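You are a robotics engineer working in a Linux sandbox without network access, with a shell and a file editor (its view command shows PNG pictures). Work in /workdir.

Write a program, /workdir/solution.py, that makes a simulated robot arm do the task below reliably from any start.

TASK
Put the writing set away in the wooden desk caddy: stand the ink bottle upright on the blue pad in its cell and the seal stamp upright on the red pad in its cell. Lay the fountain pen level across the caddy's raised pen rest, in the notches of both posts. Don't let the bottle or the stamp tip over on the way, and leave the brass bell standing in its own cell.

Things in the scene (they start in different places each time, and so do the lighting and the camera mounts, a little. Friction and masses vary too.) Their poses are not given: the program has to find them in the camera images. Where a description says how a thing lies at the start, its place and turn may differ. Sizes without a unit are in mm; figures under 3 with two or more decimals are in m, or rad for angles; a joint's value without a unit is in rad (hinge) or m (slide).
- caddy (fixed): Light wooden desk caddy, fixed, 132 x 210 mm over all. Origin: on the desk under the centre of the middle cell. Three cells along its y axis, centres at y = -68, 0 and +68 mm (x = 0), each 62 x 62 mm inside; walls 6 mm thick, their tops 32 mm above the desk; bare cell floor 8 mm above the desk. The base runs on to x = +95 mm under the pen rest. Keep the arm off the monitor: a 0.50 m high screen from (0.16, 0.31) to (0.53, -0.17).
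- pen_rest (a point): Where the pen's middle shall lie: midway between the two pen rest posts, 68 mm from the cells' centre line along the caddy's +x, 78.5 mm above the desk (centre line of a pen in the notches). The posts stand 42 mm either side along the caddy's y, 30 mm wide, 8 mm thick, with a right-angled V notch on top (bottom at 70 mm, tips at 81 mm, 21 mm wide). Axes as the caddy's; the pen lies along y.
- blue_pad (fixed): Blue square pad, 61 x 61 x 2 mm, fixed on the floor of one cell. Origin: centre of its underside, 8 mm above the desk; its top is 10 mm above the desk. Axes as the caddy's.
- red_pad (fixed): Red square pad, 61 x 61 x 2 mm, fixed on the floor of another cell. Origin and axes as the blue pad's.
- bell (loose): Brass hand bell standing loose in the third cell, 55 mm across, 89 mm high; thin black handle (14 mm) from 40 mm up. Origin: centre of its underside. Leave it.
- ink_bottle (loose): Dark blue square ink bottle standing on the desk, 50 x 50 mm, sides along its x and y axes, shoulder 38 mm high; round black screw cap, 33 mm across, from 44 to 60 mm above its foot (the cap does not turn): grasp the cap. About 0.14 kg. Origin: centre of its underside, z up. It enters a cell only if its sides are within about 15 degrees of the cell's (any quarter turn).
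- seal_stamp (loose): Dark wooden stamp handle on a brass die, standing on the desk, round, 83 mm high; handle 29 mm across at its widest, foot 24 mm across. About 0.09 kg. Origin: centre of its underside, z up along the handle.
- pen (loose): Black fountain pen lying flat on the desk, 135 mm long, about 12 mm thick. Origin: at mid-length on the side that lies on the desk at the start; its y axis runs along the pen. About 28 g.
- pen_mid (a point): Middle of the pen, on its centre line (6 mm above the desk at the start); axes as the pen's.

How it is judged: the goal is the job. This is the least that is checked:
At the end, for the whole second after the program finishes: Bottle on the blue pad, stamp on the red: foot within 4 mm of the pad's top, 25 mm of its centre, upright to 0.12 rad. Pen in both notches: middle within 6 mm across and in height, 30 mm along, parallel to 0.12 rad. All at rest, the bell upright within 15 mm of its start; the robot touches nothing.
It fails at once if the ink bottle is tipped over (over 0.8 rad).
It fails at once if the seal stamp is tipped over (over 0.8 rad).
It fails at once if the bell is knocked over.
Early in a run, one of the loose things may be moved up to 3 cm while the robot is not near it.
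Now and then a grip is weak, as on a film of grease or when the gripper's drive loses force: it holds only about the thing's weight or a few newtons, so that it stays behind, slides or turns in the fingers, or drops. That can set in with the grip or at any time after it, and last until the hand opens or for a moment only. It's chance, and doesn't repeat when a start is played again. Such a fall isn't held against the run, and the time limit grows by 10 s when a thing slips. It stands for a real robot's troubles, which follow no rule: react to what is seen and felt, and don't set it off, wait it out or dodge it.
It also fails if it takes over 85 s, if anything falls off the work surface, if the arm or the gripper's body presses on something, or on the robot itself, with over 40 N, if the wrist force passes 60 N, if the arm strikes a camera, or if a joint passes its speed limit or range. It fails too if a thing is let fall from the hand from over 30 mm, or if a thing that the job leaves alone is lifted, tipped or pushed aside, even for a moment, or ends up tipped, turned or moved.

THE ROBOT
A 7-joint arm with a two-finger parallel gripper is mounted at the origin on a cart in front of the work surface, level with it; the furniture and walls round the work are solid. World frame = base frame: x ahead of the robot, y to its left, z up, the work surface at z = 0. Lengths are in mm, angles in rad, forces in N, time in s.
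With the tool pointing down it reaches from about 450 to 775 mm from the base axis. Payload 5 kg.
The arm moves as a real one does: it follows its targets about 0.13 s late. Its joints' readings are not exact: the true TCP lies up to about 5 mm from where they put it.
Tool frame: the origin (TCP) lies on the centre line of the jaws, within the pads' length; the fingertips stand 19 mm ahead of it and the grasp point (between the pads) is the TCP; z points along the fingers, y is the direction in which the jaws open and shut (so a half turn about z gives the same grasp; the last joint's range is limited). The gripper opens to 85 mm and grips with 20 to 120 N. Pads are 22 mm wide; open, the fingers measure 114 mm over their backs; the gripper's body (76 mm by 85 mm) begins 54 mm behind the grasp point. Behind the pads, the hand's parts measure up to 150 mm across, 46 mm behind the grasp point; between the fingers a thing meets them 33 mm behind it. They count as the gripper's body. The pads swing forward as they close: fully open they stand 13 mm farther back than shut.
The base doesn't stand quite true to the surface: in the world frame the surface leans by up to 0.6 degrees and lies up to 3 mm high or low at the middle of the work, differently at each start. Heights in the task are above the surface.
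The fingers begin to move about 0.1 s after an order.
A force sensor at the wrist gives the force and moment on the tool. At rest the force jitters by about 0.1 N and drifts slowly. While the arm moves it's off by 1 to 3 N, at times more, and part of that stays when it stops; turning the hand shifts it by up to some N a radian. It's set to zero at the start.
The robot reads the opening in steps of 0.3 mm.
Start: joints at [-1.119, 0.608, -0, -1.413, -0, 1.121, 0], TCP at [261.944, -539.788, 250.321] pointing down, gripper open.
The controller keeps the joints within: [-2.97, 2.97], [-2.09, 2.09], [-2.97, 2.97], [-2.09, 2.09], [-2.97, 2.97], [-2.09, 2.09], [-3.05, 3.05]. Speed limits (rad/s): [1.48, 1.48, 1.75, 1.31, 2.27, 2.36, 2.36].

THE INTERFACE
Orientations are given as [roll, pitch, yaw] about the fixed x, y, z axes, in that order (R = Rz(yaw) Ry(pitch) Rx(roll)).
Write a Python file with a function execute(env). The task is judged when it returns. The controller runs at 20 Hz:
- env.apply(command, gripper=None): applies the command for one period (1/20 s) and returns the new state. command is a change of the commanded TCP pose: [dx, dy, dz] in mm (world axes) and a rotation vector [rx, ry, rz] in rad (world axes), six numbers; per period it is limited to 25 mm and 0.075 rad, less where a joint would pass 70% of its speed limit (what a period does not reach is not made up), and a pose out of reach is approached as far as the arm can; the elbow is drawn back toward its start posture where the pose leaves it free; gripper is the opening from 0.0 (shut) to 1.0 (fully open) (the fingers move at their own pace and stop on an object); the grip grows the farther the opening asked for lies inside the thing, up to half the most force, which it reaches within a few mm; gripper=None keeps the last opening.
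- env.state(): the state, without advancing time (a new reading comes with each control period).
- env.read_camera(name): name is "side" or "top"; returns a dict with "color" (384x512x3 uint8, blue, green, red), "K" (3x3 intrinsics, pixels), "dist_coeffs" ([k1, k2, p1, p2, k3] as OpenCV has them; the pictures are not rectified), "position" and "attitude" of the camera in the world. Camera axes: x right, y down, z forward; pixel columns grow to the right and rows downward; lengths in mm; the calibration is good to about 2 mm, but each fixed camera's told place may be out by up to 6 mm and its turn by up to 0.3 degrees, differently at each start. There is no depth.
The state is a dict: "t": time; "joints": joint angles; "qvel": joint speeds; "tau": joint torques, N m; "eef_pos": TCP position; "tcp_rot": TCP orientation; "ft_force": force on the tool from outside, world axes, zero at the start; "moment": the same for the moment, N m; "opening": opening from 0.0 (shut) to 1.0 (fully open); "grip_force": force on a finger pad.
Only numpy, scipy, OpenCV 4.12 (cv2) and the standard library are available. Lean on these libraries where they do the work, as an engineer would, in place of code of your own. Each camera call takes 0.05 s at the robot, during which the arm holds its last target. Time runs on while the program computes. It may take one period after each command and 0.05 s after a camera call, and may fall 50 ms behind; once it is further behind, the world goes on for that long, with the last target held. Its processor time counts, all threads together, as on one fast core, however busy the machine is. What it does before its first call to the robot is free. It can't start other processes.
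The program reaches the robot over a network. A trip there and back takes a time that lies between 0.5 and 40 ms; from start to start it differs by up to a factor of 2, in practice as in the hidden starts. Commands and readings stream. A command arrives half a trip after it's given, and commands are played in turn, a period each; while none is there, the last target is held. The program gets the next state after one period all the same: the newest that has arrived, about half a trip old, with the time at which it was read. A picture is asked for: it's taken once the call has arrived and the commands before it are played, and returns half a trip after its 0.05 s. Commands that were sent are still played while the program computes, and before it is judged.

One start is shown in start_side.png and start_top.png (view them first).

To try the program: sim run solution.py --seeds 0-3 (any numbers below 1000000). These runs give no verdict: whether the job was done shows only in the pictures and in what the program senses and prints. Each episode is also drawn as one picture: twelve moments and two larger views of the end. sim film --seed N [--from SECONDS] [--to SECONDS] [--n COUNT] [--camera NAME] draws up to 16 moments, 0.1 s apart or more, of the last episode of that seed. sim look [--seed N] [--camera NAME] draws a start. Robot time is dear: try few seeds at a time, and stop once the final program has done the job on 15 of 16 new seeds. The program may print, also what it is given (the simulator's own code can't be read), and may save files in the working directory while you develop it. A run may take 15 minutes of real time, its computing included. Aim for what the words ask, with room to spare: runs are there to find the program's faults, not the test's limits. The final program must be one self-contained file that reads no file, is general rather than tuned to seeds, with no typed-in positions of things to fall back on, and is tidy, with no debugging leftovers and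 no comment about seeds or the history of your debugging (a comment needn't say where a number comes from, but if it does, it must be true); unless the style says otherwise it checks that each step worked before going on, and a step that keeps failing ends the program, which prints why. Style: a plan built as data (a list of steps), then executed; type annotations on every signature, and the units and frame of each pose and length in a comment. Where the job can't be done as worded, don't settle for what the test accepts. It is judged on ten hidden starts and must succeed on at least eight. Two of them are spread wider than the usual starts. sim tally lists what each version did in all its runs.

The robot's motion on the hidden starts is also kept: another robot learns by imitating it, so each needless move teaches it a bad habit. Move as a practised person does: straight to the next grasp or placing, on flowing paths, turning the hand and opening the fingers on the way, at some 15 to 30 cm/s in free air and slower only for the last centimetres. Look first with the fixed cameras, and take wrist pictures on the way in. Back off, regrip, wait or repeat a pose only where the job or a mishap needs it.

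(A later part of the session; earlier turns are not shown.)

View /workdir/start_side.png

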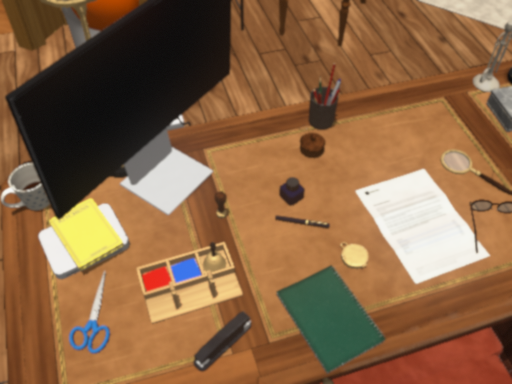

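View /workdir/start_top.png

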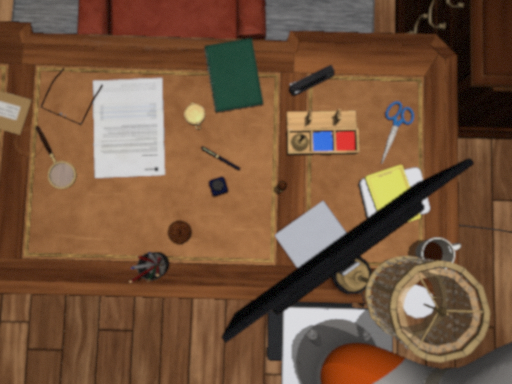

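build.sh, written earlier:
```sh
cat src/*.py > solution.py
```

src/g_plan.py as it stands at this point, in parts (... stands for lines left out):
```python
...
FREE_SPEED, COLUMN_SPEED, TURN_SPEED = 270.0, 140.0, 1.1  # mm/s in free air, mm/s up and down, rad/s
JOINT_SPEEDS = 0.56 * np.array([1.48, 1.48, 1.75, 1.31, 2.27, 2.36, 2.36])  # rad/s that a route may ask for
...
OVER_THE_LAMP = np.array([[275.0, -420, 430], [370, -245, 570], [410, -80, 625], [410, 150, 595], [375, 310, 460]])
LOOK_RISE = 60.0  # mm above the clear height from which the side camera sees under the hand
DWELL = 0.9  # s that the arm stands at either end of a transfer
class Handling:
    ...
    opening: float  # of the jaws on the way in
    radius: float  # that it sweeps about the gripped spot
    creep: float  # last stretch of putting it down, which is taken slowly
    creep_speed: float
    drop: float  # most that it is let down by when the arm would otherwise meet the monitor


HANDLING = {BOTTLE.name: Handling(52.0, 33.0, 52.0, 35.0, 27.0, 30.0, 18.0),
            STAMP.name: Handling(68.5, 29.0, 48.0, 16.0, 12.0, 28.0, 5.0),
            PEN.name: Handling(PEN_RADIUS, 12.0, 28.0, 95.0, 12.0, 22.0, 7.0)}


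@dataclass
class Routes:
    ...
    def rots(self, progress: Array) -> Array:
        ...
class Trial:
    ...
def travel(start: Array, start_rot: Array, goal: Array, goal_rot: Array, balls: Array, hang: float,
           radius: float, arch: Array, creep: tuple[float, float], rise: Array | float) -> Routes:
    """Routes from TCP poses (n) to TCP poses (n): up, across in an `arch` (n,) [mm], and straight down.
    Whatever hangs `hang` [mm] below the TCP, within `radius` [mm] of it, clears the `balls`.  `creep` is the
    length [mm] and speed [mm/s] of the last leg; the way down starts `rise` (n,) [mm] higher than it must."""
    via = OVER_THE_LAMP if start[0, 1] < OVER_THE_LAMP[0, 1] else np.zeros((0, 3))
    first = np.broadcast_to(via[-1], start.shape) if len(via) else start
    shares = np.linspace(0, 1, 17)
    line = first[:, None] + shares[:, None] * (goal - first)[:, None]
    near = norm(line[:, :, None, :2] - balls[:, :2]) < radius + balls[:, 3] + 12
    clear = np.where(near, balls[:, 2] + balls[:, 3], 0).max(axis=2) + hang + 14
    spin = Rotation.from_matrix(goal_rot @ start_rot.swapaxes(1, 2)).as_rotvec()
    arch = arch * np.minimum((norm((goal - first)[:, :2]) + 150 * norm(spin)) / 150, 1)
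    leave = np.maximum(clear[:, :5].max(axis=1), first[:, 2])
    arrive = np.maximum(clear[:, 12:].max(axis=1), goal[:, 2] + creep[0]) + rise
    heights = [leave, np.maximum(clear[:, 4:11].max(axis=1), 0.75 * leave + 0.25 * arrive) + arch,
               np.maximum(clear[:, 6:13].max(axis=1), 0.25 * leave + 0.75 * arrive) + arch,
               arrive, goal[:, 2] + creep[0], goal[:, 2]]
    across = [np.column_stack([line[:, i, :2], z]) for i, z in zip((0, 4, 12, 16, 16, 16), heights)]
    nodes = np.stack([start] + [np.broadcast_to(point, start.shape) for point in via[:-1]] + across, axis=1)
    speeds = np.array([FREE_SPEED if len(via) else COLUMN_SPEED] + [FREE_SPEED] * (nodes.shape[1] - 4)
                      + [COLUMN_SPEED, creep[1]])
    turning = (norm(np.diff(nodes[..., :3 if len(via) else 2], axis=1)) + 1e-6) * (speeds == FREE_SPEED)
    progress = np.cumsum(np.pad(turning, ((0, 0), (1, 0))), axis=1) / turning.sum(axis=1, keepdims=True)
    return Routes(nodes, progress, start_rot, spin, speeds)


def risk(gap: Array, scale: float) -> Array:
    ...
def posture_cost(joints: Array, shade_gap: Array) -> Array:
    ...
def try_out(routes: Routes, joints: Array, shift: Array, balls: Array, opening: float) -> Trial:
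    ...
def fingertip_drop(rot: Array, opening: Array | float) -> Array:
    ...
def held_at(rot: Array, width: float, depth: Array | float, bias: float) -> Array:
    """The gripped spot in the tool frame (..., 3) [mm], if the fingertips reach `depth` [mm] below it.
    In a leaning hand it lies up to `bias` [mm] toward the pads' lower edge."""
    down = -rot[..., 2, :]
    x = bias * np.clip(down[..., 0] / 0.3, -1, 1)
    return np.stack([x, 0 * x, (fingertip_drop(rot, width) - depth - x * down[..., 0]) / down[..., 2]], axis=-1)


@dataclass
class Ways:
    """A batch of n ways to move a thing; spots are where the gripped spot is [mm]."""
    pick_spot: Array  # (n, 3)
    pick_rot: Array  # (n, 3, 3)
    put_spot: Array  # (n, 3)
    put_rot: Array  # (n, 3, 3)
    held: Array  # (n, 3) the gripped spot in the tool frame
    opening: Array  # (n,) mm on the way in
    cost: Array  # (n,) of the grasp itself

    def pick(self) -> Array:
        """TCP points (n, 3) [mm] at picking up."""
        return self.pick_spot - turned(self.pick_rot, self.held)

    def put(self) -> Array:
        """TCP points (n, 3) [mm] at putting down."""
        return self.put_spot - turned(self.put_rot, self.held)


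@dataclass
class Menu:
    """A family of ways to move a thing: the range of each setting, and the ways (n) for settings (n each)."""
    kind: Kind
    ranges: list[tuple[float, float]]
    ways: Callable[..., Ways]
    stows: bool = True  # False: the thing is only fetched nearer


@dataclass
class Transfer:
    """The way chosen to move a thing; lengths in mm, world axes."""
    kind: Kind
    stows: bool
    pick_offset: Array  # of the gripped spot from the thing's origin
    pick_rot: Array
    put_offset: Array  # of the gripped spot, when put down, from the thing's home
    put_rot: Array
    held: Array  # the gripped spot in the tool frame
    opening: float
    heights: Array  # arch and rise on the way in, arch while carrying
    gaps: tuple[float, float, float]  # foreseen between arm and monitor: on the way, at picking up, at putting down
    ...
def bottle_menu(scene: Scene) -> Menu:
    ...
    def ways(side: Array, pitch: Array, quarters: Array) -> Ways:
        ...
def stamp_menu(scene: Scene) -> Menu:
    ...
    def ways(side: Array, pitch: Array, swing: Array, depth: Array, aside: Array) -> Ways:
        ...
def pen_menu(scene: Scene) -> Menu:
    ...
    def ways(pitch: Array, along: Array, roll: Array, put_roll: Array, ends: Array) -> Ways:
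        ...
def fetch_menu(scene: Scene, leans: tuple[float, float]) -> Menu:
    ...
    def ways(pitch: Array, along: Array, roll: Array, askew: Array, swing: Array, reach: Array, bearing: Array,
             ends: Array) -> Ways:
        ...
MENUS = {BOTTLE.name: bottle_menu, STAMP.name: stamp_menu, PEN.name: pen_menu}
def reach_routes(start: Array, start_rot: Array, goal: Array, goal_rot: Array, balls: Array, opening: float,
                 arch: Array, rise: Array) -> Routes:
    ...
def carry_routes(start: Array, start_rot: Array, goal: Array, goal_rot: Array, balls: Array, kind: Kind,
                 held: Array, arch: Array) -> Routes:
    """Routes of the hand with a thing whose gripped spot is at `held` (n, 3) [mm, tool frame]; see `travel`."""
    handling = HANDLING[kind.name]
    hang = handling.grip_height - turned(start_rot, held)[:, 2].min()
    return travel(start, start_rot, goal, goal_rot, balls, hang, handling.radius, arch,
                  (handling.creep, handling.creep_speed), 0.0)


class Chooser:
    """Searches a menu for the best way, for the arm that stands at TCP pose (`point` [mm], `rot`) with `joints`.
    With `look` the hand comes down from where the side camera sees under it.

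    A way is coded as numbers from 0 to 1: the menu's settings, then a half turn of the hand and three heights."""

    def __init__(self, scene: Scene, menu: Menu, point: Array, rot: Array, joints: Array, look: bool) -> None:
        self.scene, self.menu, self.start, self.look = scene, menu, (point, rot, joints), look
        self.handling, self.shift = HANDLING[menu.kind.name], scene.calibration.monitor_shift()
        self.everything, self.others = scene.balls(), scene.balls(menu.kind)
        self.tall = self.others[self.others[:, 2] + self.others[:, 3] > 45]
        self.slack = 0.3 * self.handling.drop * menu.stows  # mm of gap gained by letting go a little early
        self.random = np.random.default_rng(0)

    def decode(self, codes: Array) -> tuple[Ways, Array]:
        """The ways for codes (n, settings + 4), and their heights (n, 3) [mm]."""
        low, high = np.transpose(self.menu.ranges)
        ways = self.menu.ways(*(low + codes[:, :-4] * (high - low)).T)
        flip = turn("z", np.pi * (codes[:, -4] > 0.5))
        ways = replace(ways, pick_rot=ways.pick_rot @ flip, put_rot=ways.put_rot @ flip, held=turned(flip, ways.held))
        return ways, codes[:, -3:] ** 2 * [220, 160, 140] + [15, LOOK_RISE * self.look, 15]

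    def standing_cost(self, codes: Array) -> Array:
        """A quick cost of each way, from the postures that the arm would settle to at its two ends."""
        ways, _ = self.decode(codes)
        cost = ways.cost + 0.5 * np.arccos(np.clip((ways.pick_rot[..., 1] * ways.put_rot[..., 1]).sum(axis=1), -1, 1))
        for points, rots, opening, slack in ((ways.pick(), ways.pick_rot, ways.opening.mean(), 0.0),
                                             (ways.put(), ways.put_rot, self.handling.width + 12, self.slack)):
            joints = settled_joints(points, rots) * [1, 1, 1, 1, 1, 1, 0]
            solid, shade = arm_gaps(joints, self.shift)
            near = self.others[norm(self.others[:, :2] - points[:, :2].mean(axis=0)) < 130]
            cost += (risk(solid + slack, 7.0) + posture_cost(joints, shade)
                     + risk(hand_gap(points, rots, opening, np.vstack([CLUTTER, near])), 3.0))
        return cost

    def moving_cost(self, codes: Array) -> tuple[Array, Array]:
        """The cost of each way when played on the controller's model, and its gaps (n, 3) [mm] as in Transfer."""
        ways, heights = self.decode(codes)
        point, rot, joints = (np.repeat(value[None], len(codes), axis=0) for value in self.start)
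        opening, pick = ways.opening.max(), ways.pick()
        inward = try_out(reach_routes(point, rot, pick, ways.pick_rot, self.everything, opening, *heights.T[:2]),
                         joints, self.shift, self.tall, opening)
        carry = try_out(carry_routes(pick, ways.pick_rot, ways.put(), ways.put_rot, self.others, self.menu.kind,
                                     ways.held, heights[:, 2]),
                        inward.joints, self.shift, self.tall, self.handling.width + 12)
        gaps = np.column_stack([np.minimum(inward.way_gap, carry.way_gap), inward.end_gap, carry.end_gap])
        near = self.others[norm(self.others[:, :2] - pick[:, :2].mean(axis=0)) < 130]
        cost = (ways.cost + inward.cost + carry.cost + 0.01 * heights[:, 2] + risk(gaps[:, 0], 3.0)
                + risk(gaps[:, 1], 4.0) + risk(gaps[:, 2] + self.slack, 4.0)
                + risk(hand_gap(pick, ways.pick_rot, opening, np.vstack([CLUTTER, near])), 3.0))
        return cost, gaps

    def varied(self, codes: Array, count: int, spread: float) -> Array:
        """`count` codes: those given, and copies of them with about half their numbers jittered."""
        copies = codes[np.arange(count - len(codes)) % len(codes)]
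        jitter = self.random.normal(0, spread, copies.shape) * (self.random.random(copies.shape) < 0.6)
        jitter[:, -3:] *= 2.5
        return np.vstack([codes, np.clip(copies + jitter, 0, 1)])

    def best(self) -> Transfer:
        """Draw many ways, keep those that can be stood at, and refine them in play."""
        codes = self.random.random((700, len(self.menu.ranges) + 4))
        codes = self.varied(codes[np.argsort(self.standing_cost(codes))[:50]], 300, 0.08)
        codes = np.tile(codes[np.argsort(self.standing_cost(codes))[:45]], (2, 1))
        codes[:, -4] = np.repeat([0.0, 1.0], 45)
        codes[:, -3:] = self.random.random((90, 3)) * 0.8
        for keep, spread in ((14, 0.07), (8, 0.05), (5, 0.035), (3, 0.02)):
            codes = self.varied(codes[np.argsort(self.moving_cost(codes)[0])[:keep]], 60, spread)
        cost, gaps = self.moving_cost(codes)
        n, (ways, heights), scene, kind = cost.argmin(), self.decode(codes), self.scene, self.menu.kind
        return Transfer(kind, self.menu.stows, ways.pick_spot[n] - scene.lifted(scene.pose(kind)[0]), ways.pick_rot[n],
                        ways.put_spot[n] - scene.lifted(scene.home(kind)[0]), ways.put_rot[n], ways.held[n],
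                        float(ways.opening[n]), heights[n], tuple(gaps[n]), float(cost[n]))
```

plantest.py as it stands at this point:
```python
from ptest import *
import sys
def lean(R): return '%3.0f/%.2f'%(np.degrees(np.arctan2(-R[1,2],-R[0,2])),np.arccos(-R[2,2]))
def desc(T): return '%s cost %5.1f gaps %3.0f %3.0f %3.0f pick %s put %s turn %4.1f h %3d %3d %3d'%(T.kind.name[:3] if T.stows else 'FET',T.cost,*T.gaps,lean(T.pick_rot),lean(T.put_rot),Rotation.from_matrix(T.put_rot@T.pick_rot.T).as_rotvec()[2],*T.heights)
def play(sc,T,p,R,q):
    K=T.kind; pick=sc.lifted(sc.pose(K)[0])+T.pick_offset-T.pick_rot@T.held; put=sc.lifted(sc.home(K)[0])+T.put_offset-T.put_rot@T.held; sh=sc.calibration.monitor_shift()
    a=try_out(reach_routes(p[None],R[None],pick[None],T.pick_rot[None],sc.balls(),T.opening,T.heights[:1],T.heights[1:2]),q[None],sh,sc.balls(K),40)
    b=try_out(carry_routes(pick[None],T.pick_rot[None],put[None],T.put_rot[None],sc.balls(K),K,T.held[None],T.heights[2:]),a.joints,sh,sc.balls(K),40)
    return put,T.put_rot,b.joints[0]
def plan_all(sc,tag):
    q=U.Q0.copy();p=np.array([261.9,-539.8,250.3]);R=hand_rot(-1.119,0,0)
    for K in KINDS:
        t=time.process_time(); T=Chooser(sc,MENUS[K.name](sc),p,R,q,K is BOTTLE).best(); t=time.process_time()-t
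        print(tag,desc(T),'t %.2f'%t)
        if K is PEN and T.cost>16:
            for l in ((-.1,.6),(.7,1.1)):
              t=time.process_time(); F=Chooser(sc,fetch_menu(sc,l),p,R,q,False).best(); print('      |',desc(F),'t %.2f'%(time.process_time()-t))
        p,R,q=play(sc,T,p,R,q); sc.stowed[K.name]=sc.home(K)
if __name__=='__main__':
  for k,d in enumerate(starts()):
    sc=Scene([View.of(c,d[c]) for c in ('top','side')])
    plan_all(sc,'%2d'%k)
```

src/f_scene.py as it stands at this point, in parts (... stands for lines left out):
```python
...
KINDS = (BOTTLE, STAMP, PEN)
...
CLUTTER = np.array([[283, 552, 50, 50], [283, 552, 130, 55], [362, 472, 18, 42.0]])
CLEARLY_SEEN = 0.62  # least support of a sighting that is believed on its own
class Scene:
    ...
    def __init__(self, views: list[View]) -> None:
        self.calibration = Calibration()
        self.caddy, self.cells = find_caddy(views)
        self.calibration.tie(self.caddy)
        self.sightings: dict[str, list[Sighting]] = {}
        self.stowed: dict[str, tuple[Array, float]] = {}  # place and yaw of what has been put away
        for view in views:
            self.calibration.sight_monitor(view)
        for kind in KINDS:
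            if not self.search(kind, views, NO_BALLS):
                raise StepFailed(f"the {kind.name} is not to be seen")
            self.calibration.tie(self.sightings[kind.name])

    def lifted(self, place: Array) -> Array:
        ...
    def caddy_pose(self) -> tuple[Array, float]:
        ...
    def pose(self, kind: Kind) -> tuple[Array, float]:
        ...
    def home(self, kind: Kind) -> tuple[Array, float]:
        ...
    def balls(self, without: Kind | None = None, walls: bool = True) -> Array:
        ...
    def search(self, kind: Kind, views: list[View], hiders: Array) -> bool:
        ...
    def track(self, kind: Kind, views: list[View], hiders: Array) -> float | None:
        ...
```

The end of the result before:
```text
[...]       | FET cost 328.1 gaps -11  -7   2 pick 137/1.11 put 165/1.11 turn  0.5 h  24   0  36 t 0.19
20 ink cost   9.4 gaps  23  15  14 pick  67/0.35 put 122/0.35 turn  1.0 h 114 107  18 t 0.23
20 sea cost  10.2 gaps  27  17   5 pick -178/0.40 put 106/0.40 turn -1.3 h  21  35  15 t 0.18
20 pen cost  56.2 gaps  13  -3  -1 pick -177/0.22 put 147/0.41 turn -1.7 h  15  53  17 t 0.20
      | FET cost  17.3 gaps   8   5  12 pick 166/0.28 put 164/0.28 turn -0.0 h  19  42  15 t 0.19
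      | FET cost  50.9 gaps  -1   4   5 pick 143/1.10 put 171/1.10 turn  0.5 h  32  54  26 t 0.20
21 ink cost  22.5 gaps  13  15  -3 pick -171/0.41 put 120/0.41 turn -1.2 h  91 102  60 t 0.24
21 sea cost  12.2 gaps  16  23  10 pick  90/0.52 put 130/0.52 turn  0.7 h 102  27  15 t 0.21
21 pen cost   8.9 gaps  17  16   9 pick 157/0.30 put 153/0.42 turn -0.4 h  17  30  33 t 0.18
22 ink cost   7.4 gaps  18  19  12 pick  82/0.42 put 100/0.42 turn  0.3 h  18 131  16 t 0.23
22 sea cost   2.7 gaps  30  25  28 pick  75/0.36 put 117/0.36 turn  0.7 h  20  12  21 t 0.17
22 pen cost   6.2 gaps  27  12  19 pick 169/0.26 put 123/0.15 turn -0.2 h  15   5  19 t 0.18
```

```bash
cd /workdir; python3 - <<'E'
s=open('src/g_plan.py').read()
s=s.replace('''    heights = [leave, np.maximum(clear[:, 4:11].max(axis=1), 0.75 * leave + 0.25 * arrive) + arch,
               np.maximum(clear[:, 6:13].max(axis=1), 0.25 * leave + 0.75 * arrive) + arch,
               arrive, goal[:, 2] + creep[0], goal[:, 2]]
''','''    middles = [np.maximum(np.maximum(clear[:, part].max(axis=1), np.minimum(leave, arrive)) + arch,
                          leave + share * (arrive - leave) + np.minimum(arch, 15))
               for part, share in ((slice(4, 11), 0.25), (slice(6, 13), 0.75))]
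    heights = [leave, *middles, arrive, goal[:, 2] + creep[0], goal[:, 2]]
''')
s=s.replace("35.0, 27.0, 30.0, 18.0)","35.0, 27.0, 30.0, 19.0)")
s=s.replace('''    heights: Array  # arch and rise on the way in, arch while carrying
''','''    heights: Array  # arch and rise on the way in, arch while carrying, drop at the end
''')
s=s.replace("a half turn of the hand and three heights","a half turn of the hand and four heights")
s=s.replace("        self.slack = 0.3 * self.handling.drop * menu.stows  # mm of gap gained by letting go a little early\n","")
a=s.index("    def decode"); b=s.index("    def standing_cost")
s=s[:a]+'''    def decode(self, codes: Array) -> tuple[Ways, Array]:
        """The ways for codes (n, settings + 5), and their heights (n, 4) [mm] as in Transfer."""
        low, high = np.transpose(self.menu.ranges)
        ways = self.menu.ways(*(low + codes[:, :-5] * (high - low)).T)
        flip = turn("z", np.pi * (codes[:, -5] > 0.5))
        early = np.maximum(2 * codes[:, -1] - 1, 0) * self.menu.stows
        heights = np.column_stack([codes[:, -4:-1] ** 2 * [220, 260, 140] + [15, LOOK_RISE * self.look, 15],
                                   early * self.handling.drop])
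        return replace(ways, pick_rot=ways.pick_rot @ flip, put_rot=ways.put_rot @ flip, held=turned(flip, ways.held),
                       put_spot=ways.put_spot + np.outer(heights[:, 3], UP), cost=ways.cost + 7 * early), heights

'''+s[b:]
s=s.replace('''        for points, rots, opening, slack in ((ways.pick(), ways.pick_rot, ways.opening.mean(), 0.0),
                                             (ways.put(), ways.put_rot, self.handling.width + 12, self.slack)):''','''        for points, rots, opening in ((ways.pick(), ways.pick_rot, ways.opening.mean()),
                                      (ways.put(), ways.put_rot, self.handling.width + 12)):''')
s=s.replace("risk(solid + slack, 7.0)","risk(solid, 7.0)").replace("risk(gaps[:, 2] + self.slack, 4.0)","risk(gaps[:, 2], 4.0)")
s=s.replace("jitter[:, -3:] *= 2.5","jitter[:, -4:] *= 2.5").replace("len(self.menu.ranges) + 4","len(self.menu.ranges) + 5")
a=s.index("        codes[:, -4] = np.repeat")
s=s[:a]+'''        codes[:, -5] = np.repeat([0.0, 1.0], 45)
        codes[:, -4:-1] = self.random.random((90, 3)) * 0.85
        cost, gaps = self.moving_cost(codes)
        for count, (keep, spread) in enumerate([(14, 0.07), (8, 0.05), (5, 0.035), (3, 0.02)]
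                                               + [(6, 0.06), (4, 0.04), (3, 0.03), (2, 0.02), (2, 0.012)]):
            if count == 4 and gaps[cost.argmin()].min() > 7:
                break
            codes = self.varied(codes[np.argsort(cost)[:keep]], 60, spread)
            cost, gaps = self.moving_cost(codes)
        n, (ways, heights), scene, kind = cost.argmin(), self.decode(codes), self.scene, self.menu.kind
        return Transfer(kind, self.menu.stows, ways.pick_spot[n] - scene.lifted(scene.pose(kind)[0]), ways.pick_rot[n],
                        ways.put_spot[n] - heights[n, 3] * UP - scene.lifted(scene.home(kind)[0]), ways.put_rot[n],
                        ways.held[n], float(ways.opening[n]), heights[n], tuple(gaps[n]), float(cost[n]))


'''
open('src/g_plan.py','w').write(s)
s=open('plantest.py').read()
s=s.replace("h %3d %3d %3d","h %3d %3d %3d %2d").replace("T.heights[2:]","T.heights[2:3]")
open('plantest.py','w').write(s)
E
cat > src/h_robot.py <<'E'
# ------------------------------------------------------------------------------------------------
# Moving
# ------------------------------------------------------------------------------------------------
FULL_OPENING = 85.0  # mm
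TOUCH_FORCE = 3.5  # N, sudden change at the wrist
GRAZE_TORQUE = 2.0  # N m, sudden change at the shoulder
SAFE_GAP = 3.5  # mm between arm and monitor, by the model, below which a touch is possible


class Robot:
    """The arm and gripper.  Points are TCP points [mm], corrected for the errors of the joints' readings."""

    def __init__(self, env: Any) -> None:
        self.env = env
        self.states = [env.state()]
        self.calibration = Calibration()
        self.sent = np.array(self.states[-1]["eef_pos"], float)  # the commanded point, as the controller has it
        self.rot = Rotation.from_euler("xyz", self.states[-1]["tcp_rot"]).as_matrix()  # commanded
        self.jaws = FULL_OPENING  # mm, commanded

    def read(self, name: str) -> Any:
        """The newest reading of that name."""
        return self.states[-1][name]

    def opening(self) -> float:
        """The jaws' opening [mm]."""
        return self.read("opening") * FULL_OPENING

    def joints(self) -> Array:
        """The joints [rad], corrected."""
        return self.read("joints") + self.calibration.errors[Calibration.JOINTS]

    def correction(self) -> Array:
        """How far [mm] the TCP is from where the joints' readings put it."""
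        return self.calibration.arm_rows(self.read("joints"), self.read("eef_pos")) @ self.calibration.errors

    def point(self) -> Array:
        """Where the TCP is."""
        return self.read("eef_pos") + self.correction()

    def target(self) -> Array:
        """Where the TCP has been sent."""
        return self.sent + self.correction()

    def step(self, point: Array | None = None, rot: Array | None = None) -> None:
        """Spend one period going to a pose; by default, the pose last sent."""
        move = np.zeros(3) if point is None else point - self.target()
        rot = self.rot if rot is None else rot
        spin = Rotation.from_matrix(rot @ self.rot.T).as_rotvec()
        self.states.append(self.env.apply(np.concatenate([move, spin]), self.jaws / FULL_OPENING))
        self.sent, self.rot = self.sent + move, rot

    def settle(self) -> None:
        """Let the arm come to rest, and take over any part of a move that the controller did not make."""
        for _ in range(12):
            self.step()
            if norm(self.read("eef_pos") - self.states[-2]["eef_pos"]) < 0.35:
                break
        rot = Rotation.from_euler("xyz", self.read("tcp_rot")).as_matrix()
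        if norm(self.read("eef_pos") - self.sent) > 1.2 or Rotation.from_matrix(rot @ self.rot.T).magnitude() > 0.012:
            for _ in range(3):
                self.step()
            self.sent = np.array(self.read("eef_pos"), float)
            self.rot = Rotation.from_euler("xyz", self.read("tcp_rot")).as_matrix()

    def look(self) -> list[View]:
        """The top and side views."""
        return [View.of(camera, self.env.read_camera(camera)) for camera in Calibration.CAMERAS]

    def hiders(self) -> Array:
        """Balls (n, 4) [mm] that cover the arm and the hand."""
        half = self.opening() / 2
        hand = [[0, 0, -75, 46]] + [[0, side * y, z, radius] for side in (-1, 1) for y, z, radius in (
            (half + 4, 8, 14), (half + 9, -12, 17), (half + 17, -35, 23), (50, -65, 24))]
        return np.vstack([np.column_stack([arm_balls(self.joints()), ARM_BALLS[:, 3] + 6]),
                          placed(np.array(hand), self.point(), self.rot)])

    def jump(self, name: str) -> Array:
        """The newest reading of that name less its recent level."""
        return self.read(name) - np.median([state[name] for state in self.states[-7:-1]], axis=0)

    def gap(self) -> float:
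        """The gap [mm] that the arm will have to the monitor at the pose sent."""
        joints = follow(self.joints()[None], self.target()[None], self.rot[None], 0.1)
        return float(arm_gaps(joints, self.calibration.monitor_shift())[0][0])

    def timed(self, routes: Routes, legs: slice = slice(None)) -> tuple[Array, Array]:
        """One route, or some of its legs, as poses per period: x, y, z [mm] and progress (m, 4), and rotations
        (m, 3, 3).  Corners are rounded and the ends eased."""
        seconds = try_out(routes, self.joints()[None], np.zeros(3), CLUTTER, 0.0).seconds[0][legs]
        nodes = np.column_stack([routes.nodes[0], routes.progress[0]])[legs.start:][:len(seconds) + 1]
        times = np.concatenate([[0], np.cumsum(seconds + 1e-6)])
        ticks = np.arange(-0.2, times[-1] + 0.25, PERIOD)
        track = gaussian_filter1d(np.column_stack([np.interp(ticks, times, column) for column in nodes.T]),
                                  2.2, axis=0, mode="nearest", truncate=2.0)
        return track, routes.rots(track[:, 3:])[:, 0]

    def shift_by(self, move: Array, speed: float, watch: Callable[[], None] | None = None) -> None:
        """Move the TCP straight by `move` [mm], at up to `speed` [mm/s]."""
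        start, count = self.target(), int(1.5 * norm(move) / speed / PERIOD) + 3
        for share in np.arange(1, count + 1) / count:
            self.step(start + move * share ** 2 * (3 - 2 * share))
            if watch:
                watch()

    def fly(self, track: Array, rots: Array, jaws: float | None = None,
            watch: Callable[[], None] | None = None) -> None:
        """Play a timed route.  The jaws go to `jaws` [mm] once the hand is clear; `watch` is called each period."""
        for pose, rot in zip(track, rots):
            if jaws is not None and pose[3] > 0.03:
                self.jaws = jaws
            self.step(pose[:3], rot)
            if watch:
                watch()

    def land(self, track: Array, rots: Array, beyond: float, early: float = 0.0, jaws: float | None = None,
             watch: Callable[[], None] | None = None) -> str:
        """Play a timed route whose last part leads straight down, feeling the way there, and go up to
        `beyond` mm farther.  Returns why it stopped: "touched" with the hand or its load, "grazed" the monitor,
        "cramped" by the monitor within `early` mm of the end, or "arrived"."""
        down = int(np.argmax(track[:, 3] > 0.9995))
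        self.fly(track[:down], rots[:down], jaws, watch)
        goal, heights = track[-1, :3], track[down:, 2]
        speeds = np.maximum(-np.gradient(heights) / PERIOD, 16.0)  # mm/s
        offset, last_gap, steady = self.target() - goal, np.inf, 0
        while offset[2] > -beyond + 1e-6:
            gap = self.gap()
            if gap < min(SAFE_GAP, last_gap) and offset[2] < early:
                return "cramped"
            speed = min(np.interp(-offset[2], -heights, speeds), max(9 + 12 * (gap - SAFE_GAP), 9))
            last_gap, steady = gap, steady + 1 if speed < 25 else 0
            offset = np.append(0.5 * offset[:2], max(offset[2] - speed * PERIOD, -beyond))
            self.step(goal + offset, rots[-1])
            if watch:
                watch()
            if outcome := self.feel(steady > 3 and gap < SAFE_GAP + 2):
                return outcome
        for _ in range(3 if beyond else 0):
            self.step()
            if outcome := self.feel(False):
                return outcome
        return "arrived"

    def feel(self, near_monitor: bool) -> str | None:
        """Stop a descent at once if the hand has "touched" something or the arm has "grazed" the monitor."""
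        force = self.jump("ft_force")
        if force[2] > TOUCH_FORCE or norm(force) > 2 * TOUCH_FORCE:
            self.step(self.point() + 0.3 * UP)
            return "touched"
        if near_monitor and self.jump("tau")[1] > GRAZE_TORQUE:
            self.step(self.point() + 2.5 * UP)
            return "grazed"
        return None


E
cat > src/i_job.py <<'E'
# ------------------------------------------------------------------------------------------------
# The job
# ------------------------------------------------------------------------------------------------
ATTEMPTS = 4  # per thing
SQUEEZE = 8.0  # mm by which the jaws are sent inside a thing


class Job:
    """The steps of the job.  Each raises StepFailed if it did not work."""

    def __init__(self, env: Any) -> None:
        self.robot = Robot(env)
        self.scene = Scene(self.robot.look())
        self.robot.calibration = self.scene.calibration
        self.confirmed: set[str] = set()  # things seen again since the arm set out
        self.transfer: Transfer | None = None
        self.holding = False

    def observe(self, kinds: tuple[Kind, ...] = ()) -> tuple[list[View], dict[str, float | None]]:
        """With the arm at rest: refine the calibration and see how far [mm] the given things have moved."""
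        views = self.robot.look()
        for view in views:
            self.scene.calibration.sight_dome(view, self.robot.read("joints"))
        moves = {kind.name: self.scene.track(kind, views, self.robot.hiders()) for kind in kinds}
        self.confirmed |= {name for name, move in moves.items() if move is not None}
        return views, moves

    def waiting(self, but: Kind | None = None) -> tuple[Kind, ...]:
        """The things still on the desk."""
        return tuple(kind for kind in KINDS if kind.name not in self.scene.stowed and kind is not but)

    def pick_point(self) -> Array:
        """The TCP point [mm] for picking up."""
        way = self.transfer
        return self.scene.lifted(self.scene.pose(way.kind)[0]) + way.pick_offset - way.pick_rot @ way.held

    def put_point(self) -> Array:
        """The TCP point [mm] for putting down."""
        way = self.transfer
        return self.scene.lifted(self.scene.home(way.kind)[0]) + way.put_offset - way.put_rot @ way.held

    def choose(self, kind: Kind) -> None:
        """Choose how to grip the thing and carry it."""
        def best(menu: Menu) -> Transfer:
            return Chooser(self.scene, menu, self.robot.target(), self.robot.rot, self.robot.joints(),
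                           kind.name not in self.confirmed).best()

        way = best(MENUS[kind.name](self.scene))
        if kind is PEN and min(way.gaps) < 3:
            fetches = [best(fetch_menu(self.scene, (-0.1, 0.6)))]
            if min(fetches[0].gaps) < 4:
                fetches.append(best(fetch_menu(self.scene, (0.7, 1.1))))
            way = min([way] + [replace(fetch, cost=fetch.cost + 12) for fetch in fetches], key=lambda one: one.cost)
        if min(way.gaps) < -5:
            raise StepFailed(f"the monitor leaves the arm no way to move the {kind.name}")
        self.transfer = way

    def reach(self, kind: Kind) -> None:
        """Bring the open jaws round the thing.  If it has not been seen lately, look on the way down."""
        robot = self.robot
        heights = self.transfer.heights[:2]
        for _ in range(2):
            way = self.transfer
            routes = reach_routes(robot.target()[None], robot.rot[None], self.pick_point()[None], way.pick_rot[None],
                                  self.scene.balls(), way.opening, *heights[:, None])
            if kind.name in self.confirmed:
                break
            robot.fly(*robot.timed(routes, slice(-2)), way.opening)
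            robot.settle()
            moves = self.observe(self.waiting())[1]
            if moves[kind.name] is None:
                raise StepFailed(f"the {kind.name} is not where it was")
            heights = np.zeros(2)
            if moves[kind.name]:
                self.choose(kind)
                heights = self.transfer.heights[:2]
        outcome = robot.land(*robot.timed(routes), 7.0 if kind is PEN else 0.0, jaws=way.opening)
        high = robot.point()[2] - self.pick_point()[2]
        if outcome == "grazed" or (outcome == "touched" and high > 7):
            raise StepFailed(f"the arm {outcome} something {high:.0f} mm above the {kind.name}")
        if outcome == "touched":
            robot.settle()
            if kind is PEN:
                tip = robot.read("eef_pos") - fingertip_drop(robot.rot, robot.opening()) * UP
                self.scene.calibration.touched_desk(robot.read("joints"), tip)

    def grip(self, kind: Kind) -> None:
        """Close the jaws, keeping the fingertips' height, and check that the thing is between them."""
        robot, way, width = self.robot, self.transfer, HANDLING[kind.name].width
        tips = robot.target() - fingertip_drop(robot.rot, way.opening) * UP
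        for jaws in np.arange(way.opening - 4, width - SQUEEZE - 4, -4.0):
            robot.jaws = max(jaws, width - SQUEEZE)
            robot.step(tips + fingertip_drop(robot.rot, max(jaws, width)) * UP if kind is PEN else None)
        self.observe()
        robot.step()
        if not (-3 < robot.opening() - width < (5 if way.stows else 20) and robot.read("grip_force") > 1):
            raise StepFailed(f"the jaws closed to {robot.opening():.0f} mm on the {kind.name}")
        spot = self.scene.lifted(self.scene.pose(kind)[0]) + way.pick_offset
        way.held = (spot - robot.point()) @ robot.rot * [1, 0, 1]
        self.holding = True

    def watch_load(self) -> None:
        """Fail as soon as the jaws close on nothing."""
        kind = self.transfer.kind
        if self.robot.opening() < HANDLING[kind.name].width - 0.6 * SQUEEZE:
            self.holding = False
            raise StepFailed(f"the {kind.name} slipped from the jaws")

    def carry(self, kind: Kind) -> None:
        """Carry the thing over and lower it until it is felt to rest."""
        robot, way, handling = self.robot, self.transfer, HANDLING[kind.name]

        def routes(arch: float) -> Routes:
            return carry_routes(robot.target()[None], robot.rot[None], self.put_point()[None], way.put_rot[None],
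                                self.scene.balls(kind), kind, way.held[None], np.array([arch]))

        arch = way.heights[2]
        if kind is BOTTLE:
            robot.fly(*robot.timed(routes(arch), slice(-2)), watch=self.watch_load)
            robot.settle()
            self.check_load(kind)
            arch = 0.0
        outcome = robot.land(*robot.timed(routes(arch)), 5.0, handling.drop * way.stows, watch=self.watch_load)
        high = robot.point()[2] - self.put_point()[2]
        print(f"{kind.name}: {outcome} {high:+.1f} mm from its rest")
        if high > (4.5 if outcome == "touched" else handling.drop + 4):
            raise StepFailed(f"the {kind.name} stopped {high:.0f} mm above its rest")

    def check_load(self, kind: Kind) -> None:
        """See how the thing hangs in the jaws."""
        robot, way = self.robot, self.transfer
        views = self.observe()[0]
        place = robot.point() + robot.rot @ way.held - HANDLING[kind.name].grip_height * UP
        place = place - self.scene.calibration.desk_height(place) * UP
        yaw = self.scene.home(kind)[1]
        seen = look_near(views[1], kind, self.scene.calibration.apparent(views[1], place), [yaw],
                         np.vstack([robot.hiders(), self.scene.balls(kind, walls=False)]), 6)
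        if seen:
            print("held", self.scene.calibration.locate([seen], kind.symmetry)[0] - place, seen.yaw - yaw, seen.support, seen.visible)

    def release(self, kind: Kind) -> None:
        """Open the jaws, and meanwhile look at what is still to do."""
        robot, way, width = self.robot, self.transfer, HANDLING[kind.name].width
        robot.jaws = max(width + 12, 0 if way.stows else way.opening)
        for _ in range(3):
            robot.step()
        self.holding = False
        if way.stows:
            self.scene.stowed[kind.name] = self.scene.home(kind)
        self.observe(self.waiting(kind))
        robot.step()
        if robot.opening() < width + 5:
            raise StepFailed(f"the jaws did not let go of the {kind.name}")
        if not way.stows:
            self.find(kind)

    def find(self, kind: Kind) -> None:
        """Lift the hand off, and find the thing wherever it is now."""
        robot = self.robot
        robot.shift_by(max(170 - robot.target()[2], 0) * UP, 200)
        robot.settle()
        views = self.observe()[0]
        if not self.scene.search(kind, views[::-1], robot.hiders()):
            raise StepFailed(f"the {kind.name} is not to be seen")
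        self.confirmed.add(kind.name)

    def withdraw(self) -> None:
        """Lift the hand clear and check that everything is in its place."""
        self.robot.shift_by(80 * UP, 200)
        self.robot.settle()
        print(self.observe(KINDS)[1])


def execute(env: Any) -> None:
    """Do the job."""
    job = Job(env)
    for kind in KINDS:
        while kind.name not in job.scene.stowed:
            for step in (job.choose, job.reach, job.grip, job.carry, job.release):
                step(kind)
    job.withdraw()
E
cat > dev_tail.txt <<'E'


# ---- development wrapper
import pickle, time
np.set_printoptions(precision=1, suppress=True, linewidth=200)
class _Env:
    def __init__(s, env): s.e = env; s.f = None; s.buf = []
    def put(s, r):
        s.buf.append(r)
        if s.f:
            for r in s.buf: pickle.dump(r, s.f)
            s.buf = []; s.f.flush()
    def state(s): return s.e.state()
    def apply(s, c, g=None):
        st = s.e.apply(c, g); s.put(('l', c, g, st)); return st
    def read_camera(s, n):
        c = s.e.read_camera(n)
        if not s.f:
            name = 'r%d' % (int(abs(c['position'].sum()) * 1000) % 1000000); s.f = open('runs/%s.pkl' % name, 'wb'); print('log', name)
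        s.put(('c', n, c, s.e.state())); return c
def _lean(R): return '%3.0f/%.2f' % (np.degrees(np.arctan2(-R[1, 2], -R[0, 2])), np.arccos(-R[2, 2]))
def _wrap(name):
    f = getattr(Job, name)
    def g(self, *a, **k):
        n = len(self.robot.states); t = self.robot.read('t'); self.robot.env.put(('m', name, t))
        try: return f(self, *a, **k)
        finally:
            r = self.robot; S = r.states[n - 1:]; T = self.transfer
            if name == 'choose' and T: print('%5.1f %s cost %.1f gaps %.0f %.0f %.0f pick %s put %s h' % (t, T.kind.name if T.stows else 'FETCH', T.cost, *T.gaps, _lean(T.pick_rot), _lean(T.put_rot)), T.heights.round(), self.scene.pose(T.kind)[0][:2].round(), self.scene.home(T.kind)[0][:2].round())
            else:
                q = np.array([s['joints'] for s in S]) + r.calibration.errors[12:19]; so, sh = arm_gaps(q, r.calibration.monitor_shift())
                print('%5.1f   %-8s gap %.1f end %.1f shade %.0f F %.0f open %.1f grip %.0f q6 %.2f err %.1f' % (r.read('t'), name, so.min(), so[-1], sh.min(), max(norm(s['ft_force']) for s in S), r.opening(), r.read('grip_force'), q[:, 5].min(), norm(r.sent - r.read('eef_pos'))), T.held if name == 'grip' else '')
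    setattr(Job, name, g)
for _n in ('choose', 'reach', 'grip', 'carry', 'release', 'find', 'recover', 'withdraw'):
    if hasattr(Job, _n): _wrap(_n)
_track = Scene.track
def _tr(self, kind, *a):
    m = _track(self, kind, *a)
    if m != 0: print('        track', kind.name, m and round(m, 1))
    return m
Scene.track = _tr
_td = Calibration.touched_desk
def _t(self, q, tip):
    print('        desk touch surprise %.1f' % (tip[2] - ((self.desk_rows(tip) - self.arm_rows(q, tip)) @ self.errors)[2])); _td(self, q, tip)
Calibration.touched_desk = _t
_execute = execute
def execute(env): _execute(_Env(env))
E
mkdir -p runs; echo 'cat solution.py dev_tail.txt > dev.py' >> build.sh; sh build.sh; sim run dev.py --seeds 8
```

```text
seed 8: stopped at 29.14 s: the program stopped with an error, or used up its computing time (29.14 s, 1.24 s of it while the program computed)
  peaks (forces smoothed over 0.04 s; joint_speed as a share of its limit): {'wrist_N': 39.52, 'joint_speed': 0.44}
  printed:
    Traceback (most recent call last):
      File "/workdir/dev.py", line 1476, in execute
        def execute(env): _execute(_Env(env))
                          ~~~~~~~~^^^^^^^^^^^
      File "/workdir/dev.py", line 1428, in execute
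        step(kind)
        ~~~~^^^^^^
      File "/workdir/dev.py", line 1455, in g
        try: return f(self, *a, **k)
                    ~^^^^^^^^^^^^^^^
      File "/workdir/dev.py", line 1371, in carry
        outcome = robot.land(*robot.timed(routes(arch)), 5.0, handling.drop * way.stows, watch=self.watch_load)
      File "/workdir/dev.py", line 1215, in land
        self.fly(track[:down], rots[:down], jaws, watch)
        ~~~~~~~~^^^^^^^^^^^^^^^^^^^^^^^^^^^^^^^^^^^^^^^^
      File "/workdir/dev.py", line 1207, in fly
        watch()
        ~~~~~^^
      File "/workdir/dev.py", line 1355, in watch_load
        raise StepFailed(f"the {kind.name} slipped from the jaws")
    program.StepFailed: the pen slipped from the jaws
    log r131145
      0.0 ink bottle cost 7.2 gaps 24 21 17 pick 106/0.42 put  99/0.42 h [ 15. 139.  15.   0.] [362. 370.] [556.  97.]
            track ink bottle 16.0
      6.2 ink bottle cost 3.5 gaps 26 24 18 pick 106/0.42 put  99/0.42 h [20. 47. 18.  0.] [376. 377.] [555.  98.]
     11.5   reach    gap 22.0 end 22.0 shade 3 F 3 open 52.0 grip 0 q6 1.02 err 2.0 
     12.0   grip     gap 22.0 end 22.0 shade 109 F 11 open 30.2 grip 58 q6 1.02 err 0.3 [-4.4 -0.  13.8]
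    held [16.7 -2.8  0. ] 0.008558039315010535 0.5084745762711864 0.7763157894736842
    ink bottle: touched -0.3 mm from its rest
     16.9   carry    gap 18.4 end 18.4 shade 16 F 40 open 30.2 grip 63 q6 0.83 err 0.5 
     17.2   release  gap 18.4 end 18.4 shade 20 F 40 open 44.9 grip 0 q6 0.83 err 0.0 
     17.2 seal stamp cost 2.7 gaps 24 31 26 pick  91/0.26 put  79/0.26 h [18.  5. 18.  0.] [428. 326.] [536. 163.]
     21.0   reach    gap 18.4 end 31.3 shade 18 F 3 open 47.9 grip 0 q6 0.83 err 1.4 
     21.5   grip     gap 31.1 end 31.1 shade 70 F 8 open 26.0 grip 58 q6 0.92 err 0.2 [-3.5  0.   5.1]
    seal stamp: touched -0.0 mm from its rest
     23.9   carry    gap 25.4 end 25.4 shade 12 F 47 open 26.0 grip 63 q6 0.92 err 0.5 
     24.3   release  gap 25.3 end 25.3 shade 12 F 47 open 41.1 grip 0 q6 0.94 err 0.0 
     24.3 pen cost 10.4 gaps 15 7 11 pick -159/0.37 put 141/0.44 h [15.  0. 15.  0.] [609. 354.] [622. 119.]
            desk touch surprise 0.6
     28.2   reach    gap 7.5 end 7.5 shade -6 F 29 open 28.1 grip 12 q6 0.33 err 0.7 
     28.7   grip     gap 7.4 end 7.4 shade 3 F 26 open 9.5 grip 59 q6 0.32 err 0.3 [-7.3  0.  16.2]
     29.1   carry    gap 7.2 end 15.0 shade 7 F 5 open 4.4 grip 0 q6 0.32 err 15.1 
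seed 8 drawn, picture: /workdir/pics/film_35_8.png
1 run
```

View /workdir/pics/film_35_8.png

```bash
cd /workdir; wc -l src/* ; cat > lg.py <<'E'
import sys,pickle,numpy as np
np.set_printoptions(precision=1,suppress=True,linewidth=200)
def rd(n):
    f=open('runs/%s.pkl'%n,'rb');o=[]
    while True:
        try:o.append(pickle.load(f))
        except Exception: return o
if __name__=='__main__':
  R=rd(sys.argv[1]); rng=[tuple(map(float,a.split('-'))) for a in sys.argv[2:]]
  for r in R:
    t=r[2] if r[0]=='m' else r[3]['t']
    if any(a<=t<=b for a,b in rng):
        if r[0]=='l': s=r[3]; print('%.2f'%t,r[1][:3],'g %.1f'%(r[2]*85),s['eef_pos'],'F',s['ft_force'],'op %.1f gf %.0f tau %.1f'%(s['opening']*85,s['grip_force'],s['tau'][1]))
        else: print('%.2f'%t,r[0],r[1])
E
python3 lg.py r131145 11.2-12.3 16.4-17.6 27.7-29.2
```

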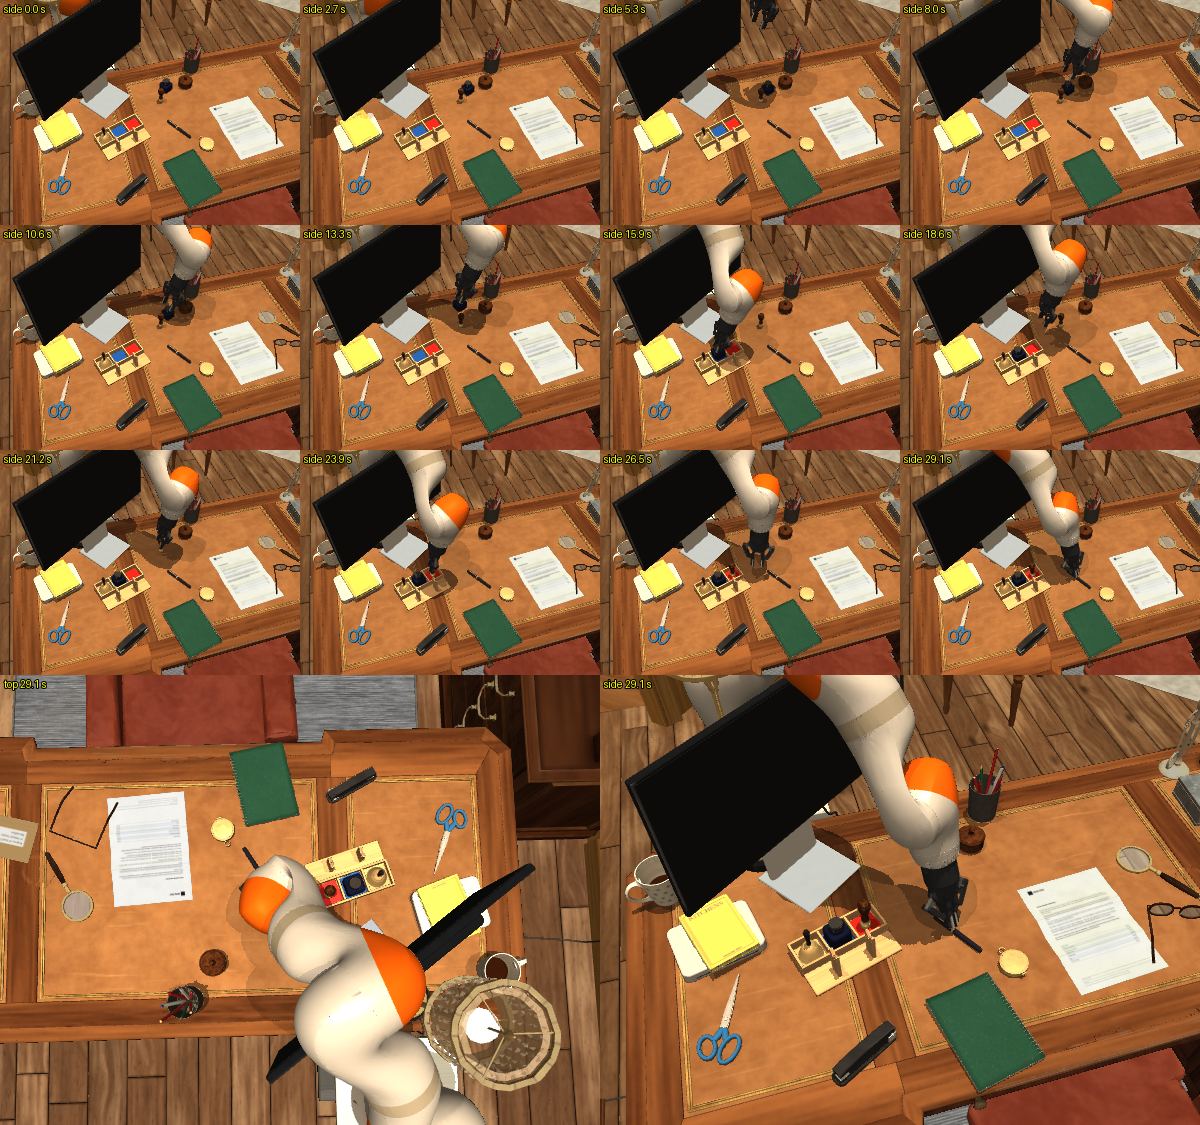

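```text
   55 src/a_head.py
  123 src/b_arm.py
  161 src/c_see.py
  154 src/d_things.py
  142 src/e_cal.py
  108 src/f_scene.py
  350 src/g_plan.py
  155 src/h_robot.py
  181 src/i_job.py
 1429 total
11.24 [-0.   0.  -0.8] g 52.0 [374.8 378.8  71.9] F [-0.2  1.  -0.3] op 52.0 gf 0 tau -63.9
11.29 [-0.   0.  -0.8] g 52.0 [374.8 378.8  71.1] F [0.  0.9 0.3] op 52.0 gf 0 tau -64.0
11.34 [-0.   0.  -0.8] g 52.0 [374.8 378.8  70.3] F [0.2 0.4 0.1] op 52.0 gf 0 tau -64.0
11.39 [-0.   0.  -0.8] g 52.0 [374.8 378.8  69.5] F [ 0.1  0.5 -0.3] op 52.0 gf 0 tau -64.0
11.44 [-0.   0.  -0.8] g 52.0 [374.8 378.8  68.7] F [-0.3  0.9 -0.1] op 52.0 gf 0 tau -64.0
11.49 [-0.   0.  -0.7] g 52.0 [374.8 378.8  67.9] F [ 0.3  0.5 -0.2] op 52.0 gf 0 tau -64.2
11.49 m grip
11.54 [0. 0. 0.] g 48.0 [374.8 378.8  67.2] F [ 0.2  0.2 -0.2] op 52.0 gf 0 tau -65.2
11.59 [0. 0. 0.] g 44.0 [374.8 378.8  66.6] F [ 0.1  0.3 -0.1] op 52.0 gf 0 tau -65.8
11.64 [0. 0. 0.] g 40.0 [374.8 378.8  66.3] F [ 0.1  0.2 -0.3] op 48.5 gf 0 tau -65.2
11.69 [0. 0. 0.] g 36.0 [374.8 378.8  66.1] F [ 0.   0.3 -0.1] op 44.6 gf 0 tau -64.7
11.74 [0. 0. 0.] g 32.0 [374.8 378.8  66. ] F [ 0.2  0.3 -0. ] op 40.5 gf 0 tau -64.4
11.79 [0. 0. 0.] g 28.0 [374.8 378.8  66. ] F [0.1 0.2 0.2] op 36.4 gf 0 tau -64.3
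11.84 [0. 0. 0.] g 25.0 [374.8 378.8  66. ] F [0.2 0.3 0.2] op 32.5 gf 0 tau -64.2
11.90 c top
11.96 c side
12.01 [0. 0. 0.] g 25.0 [374.8 378.9  66.3] F [-2.   0.9 10.3] op 30.2 gf 58 tau -59.0
12.01 m carry
12.06 [0. 0. 0.] g 25.0 [374.8 378.9  66.3] F [-1.9  1.  10.2] op 30.2 gf 58 tau -58.9
12.11 [-0.  -0.   0.3] g 25.0 [374.8 378.8  66.3] F [-1.8  1.1 10.2] op 30.2 gf 58 tau -59.3
12.16 [-0.  -0.   0.8] g 25.0 [374.8 378.9  66.3] F [-1.7  0.9  6.6] op 30.2 gf 59 tau -61.6
12.21 [-0.  -0.   1.6] g 25.0 [374.8 378.8  66.4] F [ 0.1  0.4 -2. ] op 30.2 gf 59 tau -67.9
12.26 [-0.  -0.   2.8] g 25.0 [374.7 378.8  67. ] F [ 0.   0.3 -1.6] op 30.2 gf 59 tau -69.6
16.43 [-0.   0.  -0.8] g 25.0 [555.5 100.9  82.9] F [-0.3  0.8 -1.8] op 30.2 gf 59 tau -62.5
16.48 [-0.   0.  -0.8] g 25.0 [555.5 100.9  82.1] F [-0.3  1.1 -1.5] op 30.2 gf 59 tau -62.5
16.53 [-0.   0.  -0.8] g 25.0 [555.5 100.9  81.3] F [-0.1  0.7 -1.4] op 30.2 gf 59 tau -62.6
16.58 [-0.   0.  -0.8] g 25.0 [555.5 100.9  80.5] F [-0.2  0.6 -1.4] op 30.2 gf 59 tau -62.6
16.63 [-0.   0.  -0.8] g 25.0 [555.5 100.9  79.7] F [ 0.   1.1 -1.4] op 30.2 gf 59 tau -62.6
16.68 [-0.   0.  -0.8] g 25.0 [555.5 100.8  78.9] F [ 0.1  0.5 -1.2] op 30.2 gf 59 tau -62.7
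16.73 [-0.   0.  -0.8] g 25.0 [555.5 100.9  78.1] F [ 0.2  1.  -1.2] op 30.2 gf 59 tau -62.7
16.78 [-0.   0.  -0.8] g 25.0 [555.5 100.9  77.3] F [-0.3  1.1 -1.1] op 30.2 gf 59 tau -62.7
16.83 [-0.   0.  -0.8] g 25.0 [555.5 100.9  76.5] F [-0.2  0.3 -1.4] op 30.2 gf 59 tau -62.8
16.88 [-0.   0.  -0.8] g 25.0 [555.5 100.8  75.7] F [-4.7  3.  19.4] op 30.2 gf 61 tau -56.4
16.93 [-0.   0.   2.3] g 25.0 [555.7 100.8  75.5] F [-7.6  4.4 38.6] op 30.2 gf 63 tau -46.3
16.93 m release
16.98 [0. 0. 0.] g 45.0 [555.7 100.7  75.7] F [-4.8  1.4 20.8] op 30.2 gf 61 tau -52.9
17.03 [0. 0. 0.] g 45.0 [555.7 100.8  75.8] F [-0.7 -0.6  5.5] op 30.2 gf 60 tau -58.8
17.08 [0. 0. 0.] g 45.0 [555.6 100.8  75.8] F [-0.1  0.7  0.4] op 34.9 gf 0 tau -62.0
17.14 c top
17.20 c side
17.25 [0. 0. 0.] g 45.0 [555.5 100.9  76. ] F [-0.   0.7 -0.1] op 44.9 gf 0 tau -61.9
17.25 m choose
17.25 m reach
17.43 [0. 0. 0.] g 45.0 [555.5 100.8  76. ] F [-0.   0.8  0.2] op 44.9 gf 0 tau -62.0
17.48 [0.  0.  0.3] g 45.0 [555.5 100.8  76. ] F [-0.1  0.8  0.1] op 44.9 gf 0 tau -62.3
17.53 [ 0.  -0.   0.8] g 45.0 [555.5 100.8  76.1] F [-0.2  0.9 -0.1] op 44.9 gf 0 tau -63.2
17.58 [ 0.  -0.   1.6] g 45.0 [555.5 100.8  76.4] F [-0.4  0.8 -0.1] op 44.9 gf 0 tau -64.6
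27.73 [-0.   0.  -0.8] g 28.0 [590.2 346.5  29.8] F [1.1 0.4 0.1] op 28.1 gf 0 tau -66.5
27.77 [-0.   0.  -0.8] g 28.0 [590.2 346.6  29. ] F [1.1 0.8 0.3] op 28.1 gf 0 tau -66.3
27.82 [-0.   0.  -0.8] g 28.0 [590.2 346.6  28.2] F [ 1.7  0.8 -0. ] op 28.1 gf 0 tau -66.2
27.88 [-0.   0.  -0.8] g 28.0 [590.2 346.6  27.3] F [1.2 0.5 0.3] op 28.1 gf 0 tau -66.1
27.93 [-0.   0.  -0.8] g 28.0 [590.3 346.6  26.5] F [1.1 0.4 0.8] op 28.1 gf 0 tau -66.1
27.98 [-0.   0.  -0.8] g 28.0 [590.3 346.6  25.7] F [1.1 0.6 0.2] op 28.1 gf 0 tau -66.2
28.02 [-0.   0.  -0.8] g 28.0 [590.2 346.6  24.9] F [1.1 0.6 0.3] op 28.1 gf 0 tau -66.2
28.07 [-0.   0.  -0.8] g 28.0 [590.2 346.6  24.1] F [1.1 0.7 0.5] op 28.1 gf 0 tau -66.2
28.12 [-0.   0.  -0.8] g 28.0 [590.3 346.7  23.4] F [-2.2 -1.2 11.2] op 28.1 gf 6 tau -61.0
28.18 [0.  0.1 2.4] g 28.0 [590.4 346.8  22.9] F [-9.6 -4.8 27.5] op 28.1 gf 14 tau -56.3
28.23 [0. 0. 0.] g 28.0 [590.4 346.9  23.1] F [-9.3 -5.1 23.3] op 28.1 gf 12 tau -56.1
28.23 m grip
28.27 [0.  0.  0.1] g 24.0 [590.4 346.8  23.4] F [-4.2 -2.2 11.3] op 28.1 gf 6 tau -59.9
28.32 [-0.  0.  0.] g 20.0 [590.3 346.8  23.7] F [-1.8 -1.2  6. ] op 28.1 gf 3 tau -63.1
28.38 [-0.  0. -0.] g 16.0 [590.3 347.   23.8] F [-1.1  3.4  3.8] op 24.5 gf 2 tau -63.3
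28.43 [-0.   0.  -0.1] g 12.0 [590.3 347.1  23.9] F [-0.2  2.5  2.6] op 20.4 gf 1 tau -64.3
28.48 [-0.  0. -0.] g 8.0 [590.3 347.   23.9] F [0.2 2.  2.4] op 16.6 gf 1 tau -64.7
28.52 [-0.  0. -0.] g 4.0 [590.3 347.   23.9] F [0.5 1.2 1.4] op 12.4 gf 1 tau -65.4
28.58 c top
28.64 c side
28.69 [0. 0. 0.] g 4.0 [590.3 347.   23.9] F [-0.9  1.6  4.2] op 9.5 gf 59 tau -64.0
28.69 m carry
28.74 [0. 0. 0.] g 4.0 [590.3 347.   23.9] F [0.6 0.8 3.6] op 9.5 gf 60 tau -64.2
28.79 [-0.   0.   0.3] g 4.0 [590.4 346.9  24. ] F [0.8 0.7 3.4] op 9.5 gf 59 tau -64.5
28.84 [-0.   0.   0.8] g 4.0 [590.4 346.8  24. ] F [1.  0.6 1.2] op 11.5 gf 11 tau -66.9
28.89 [-0.   0.   1.6] g 4.0 [590.3 346.7  24.1] F [ 1.2  0.3 -0.1] op 11.8 gf 4 tau -68.9
28.94 [-0.  -0.   2.8] g 4.0 [590.2 346.7  24.8] F [ 1.5  0.4 -0.6] op 11.8 gf 2 tau -70.9
28.99 [-0.  -0.   4.2] g 4.0 [590.2 346.7  26.2] F [ 1.4  0.7 -0.6] op 11.8 gf 2 tau -72.3
29.04 [-0.  -0.   5.4] g 4.0 [590.2 346.6  28.6] F [ 1.9  0.2 -1. ] op 11.5 gf 3 tau -73.1
29.09 [ 0.  -0.1  6.3] g 4.0 [590.2 346.7  32.2] F [1.3 0.5 0.9] op 9.2 gf 4 tau -72.0
29.14 [ 0.  -0.4  6.9] g 4.0 [590.3 346.6  36.8] F [ 0.9  0.7 -0.5] op 4.4 gf 0 tau -72.0
```

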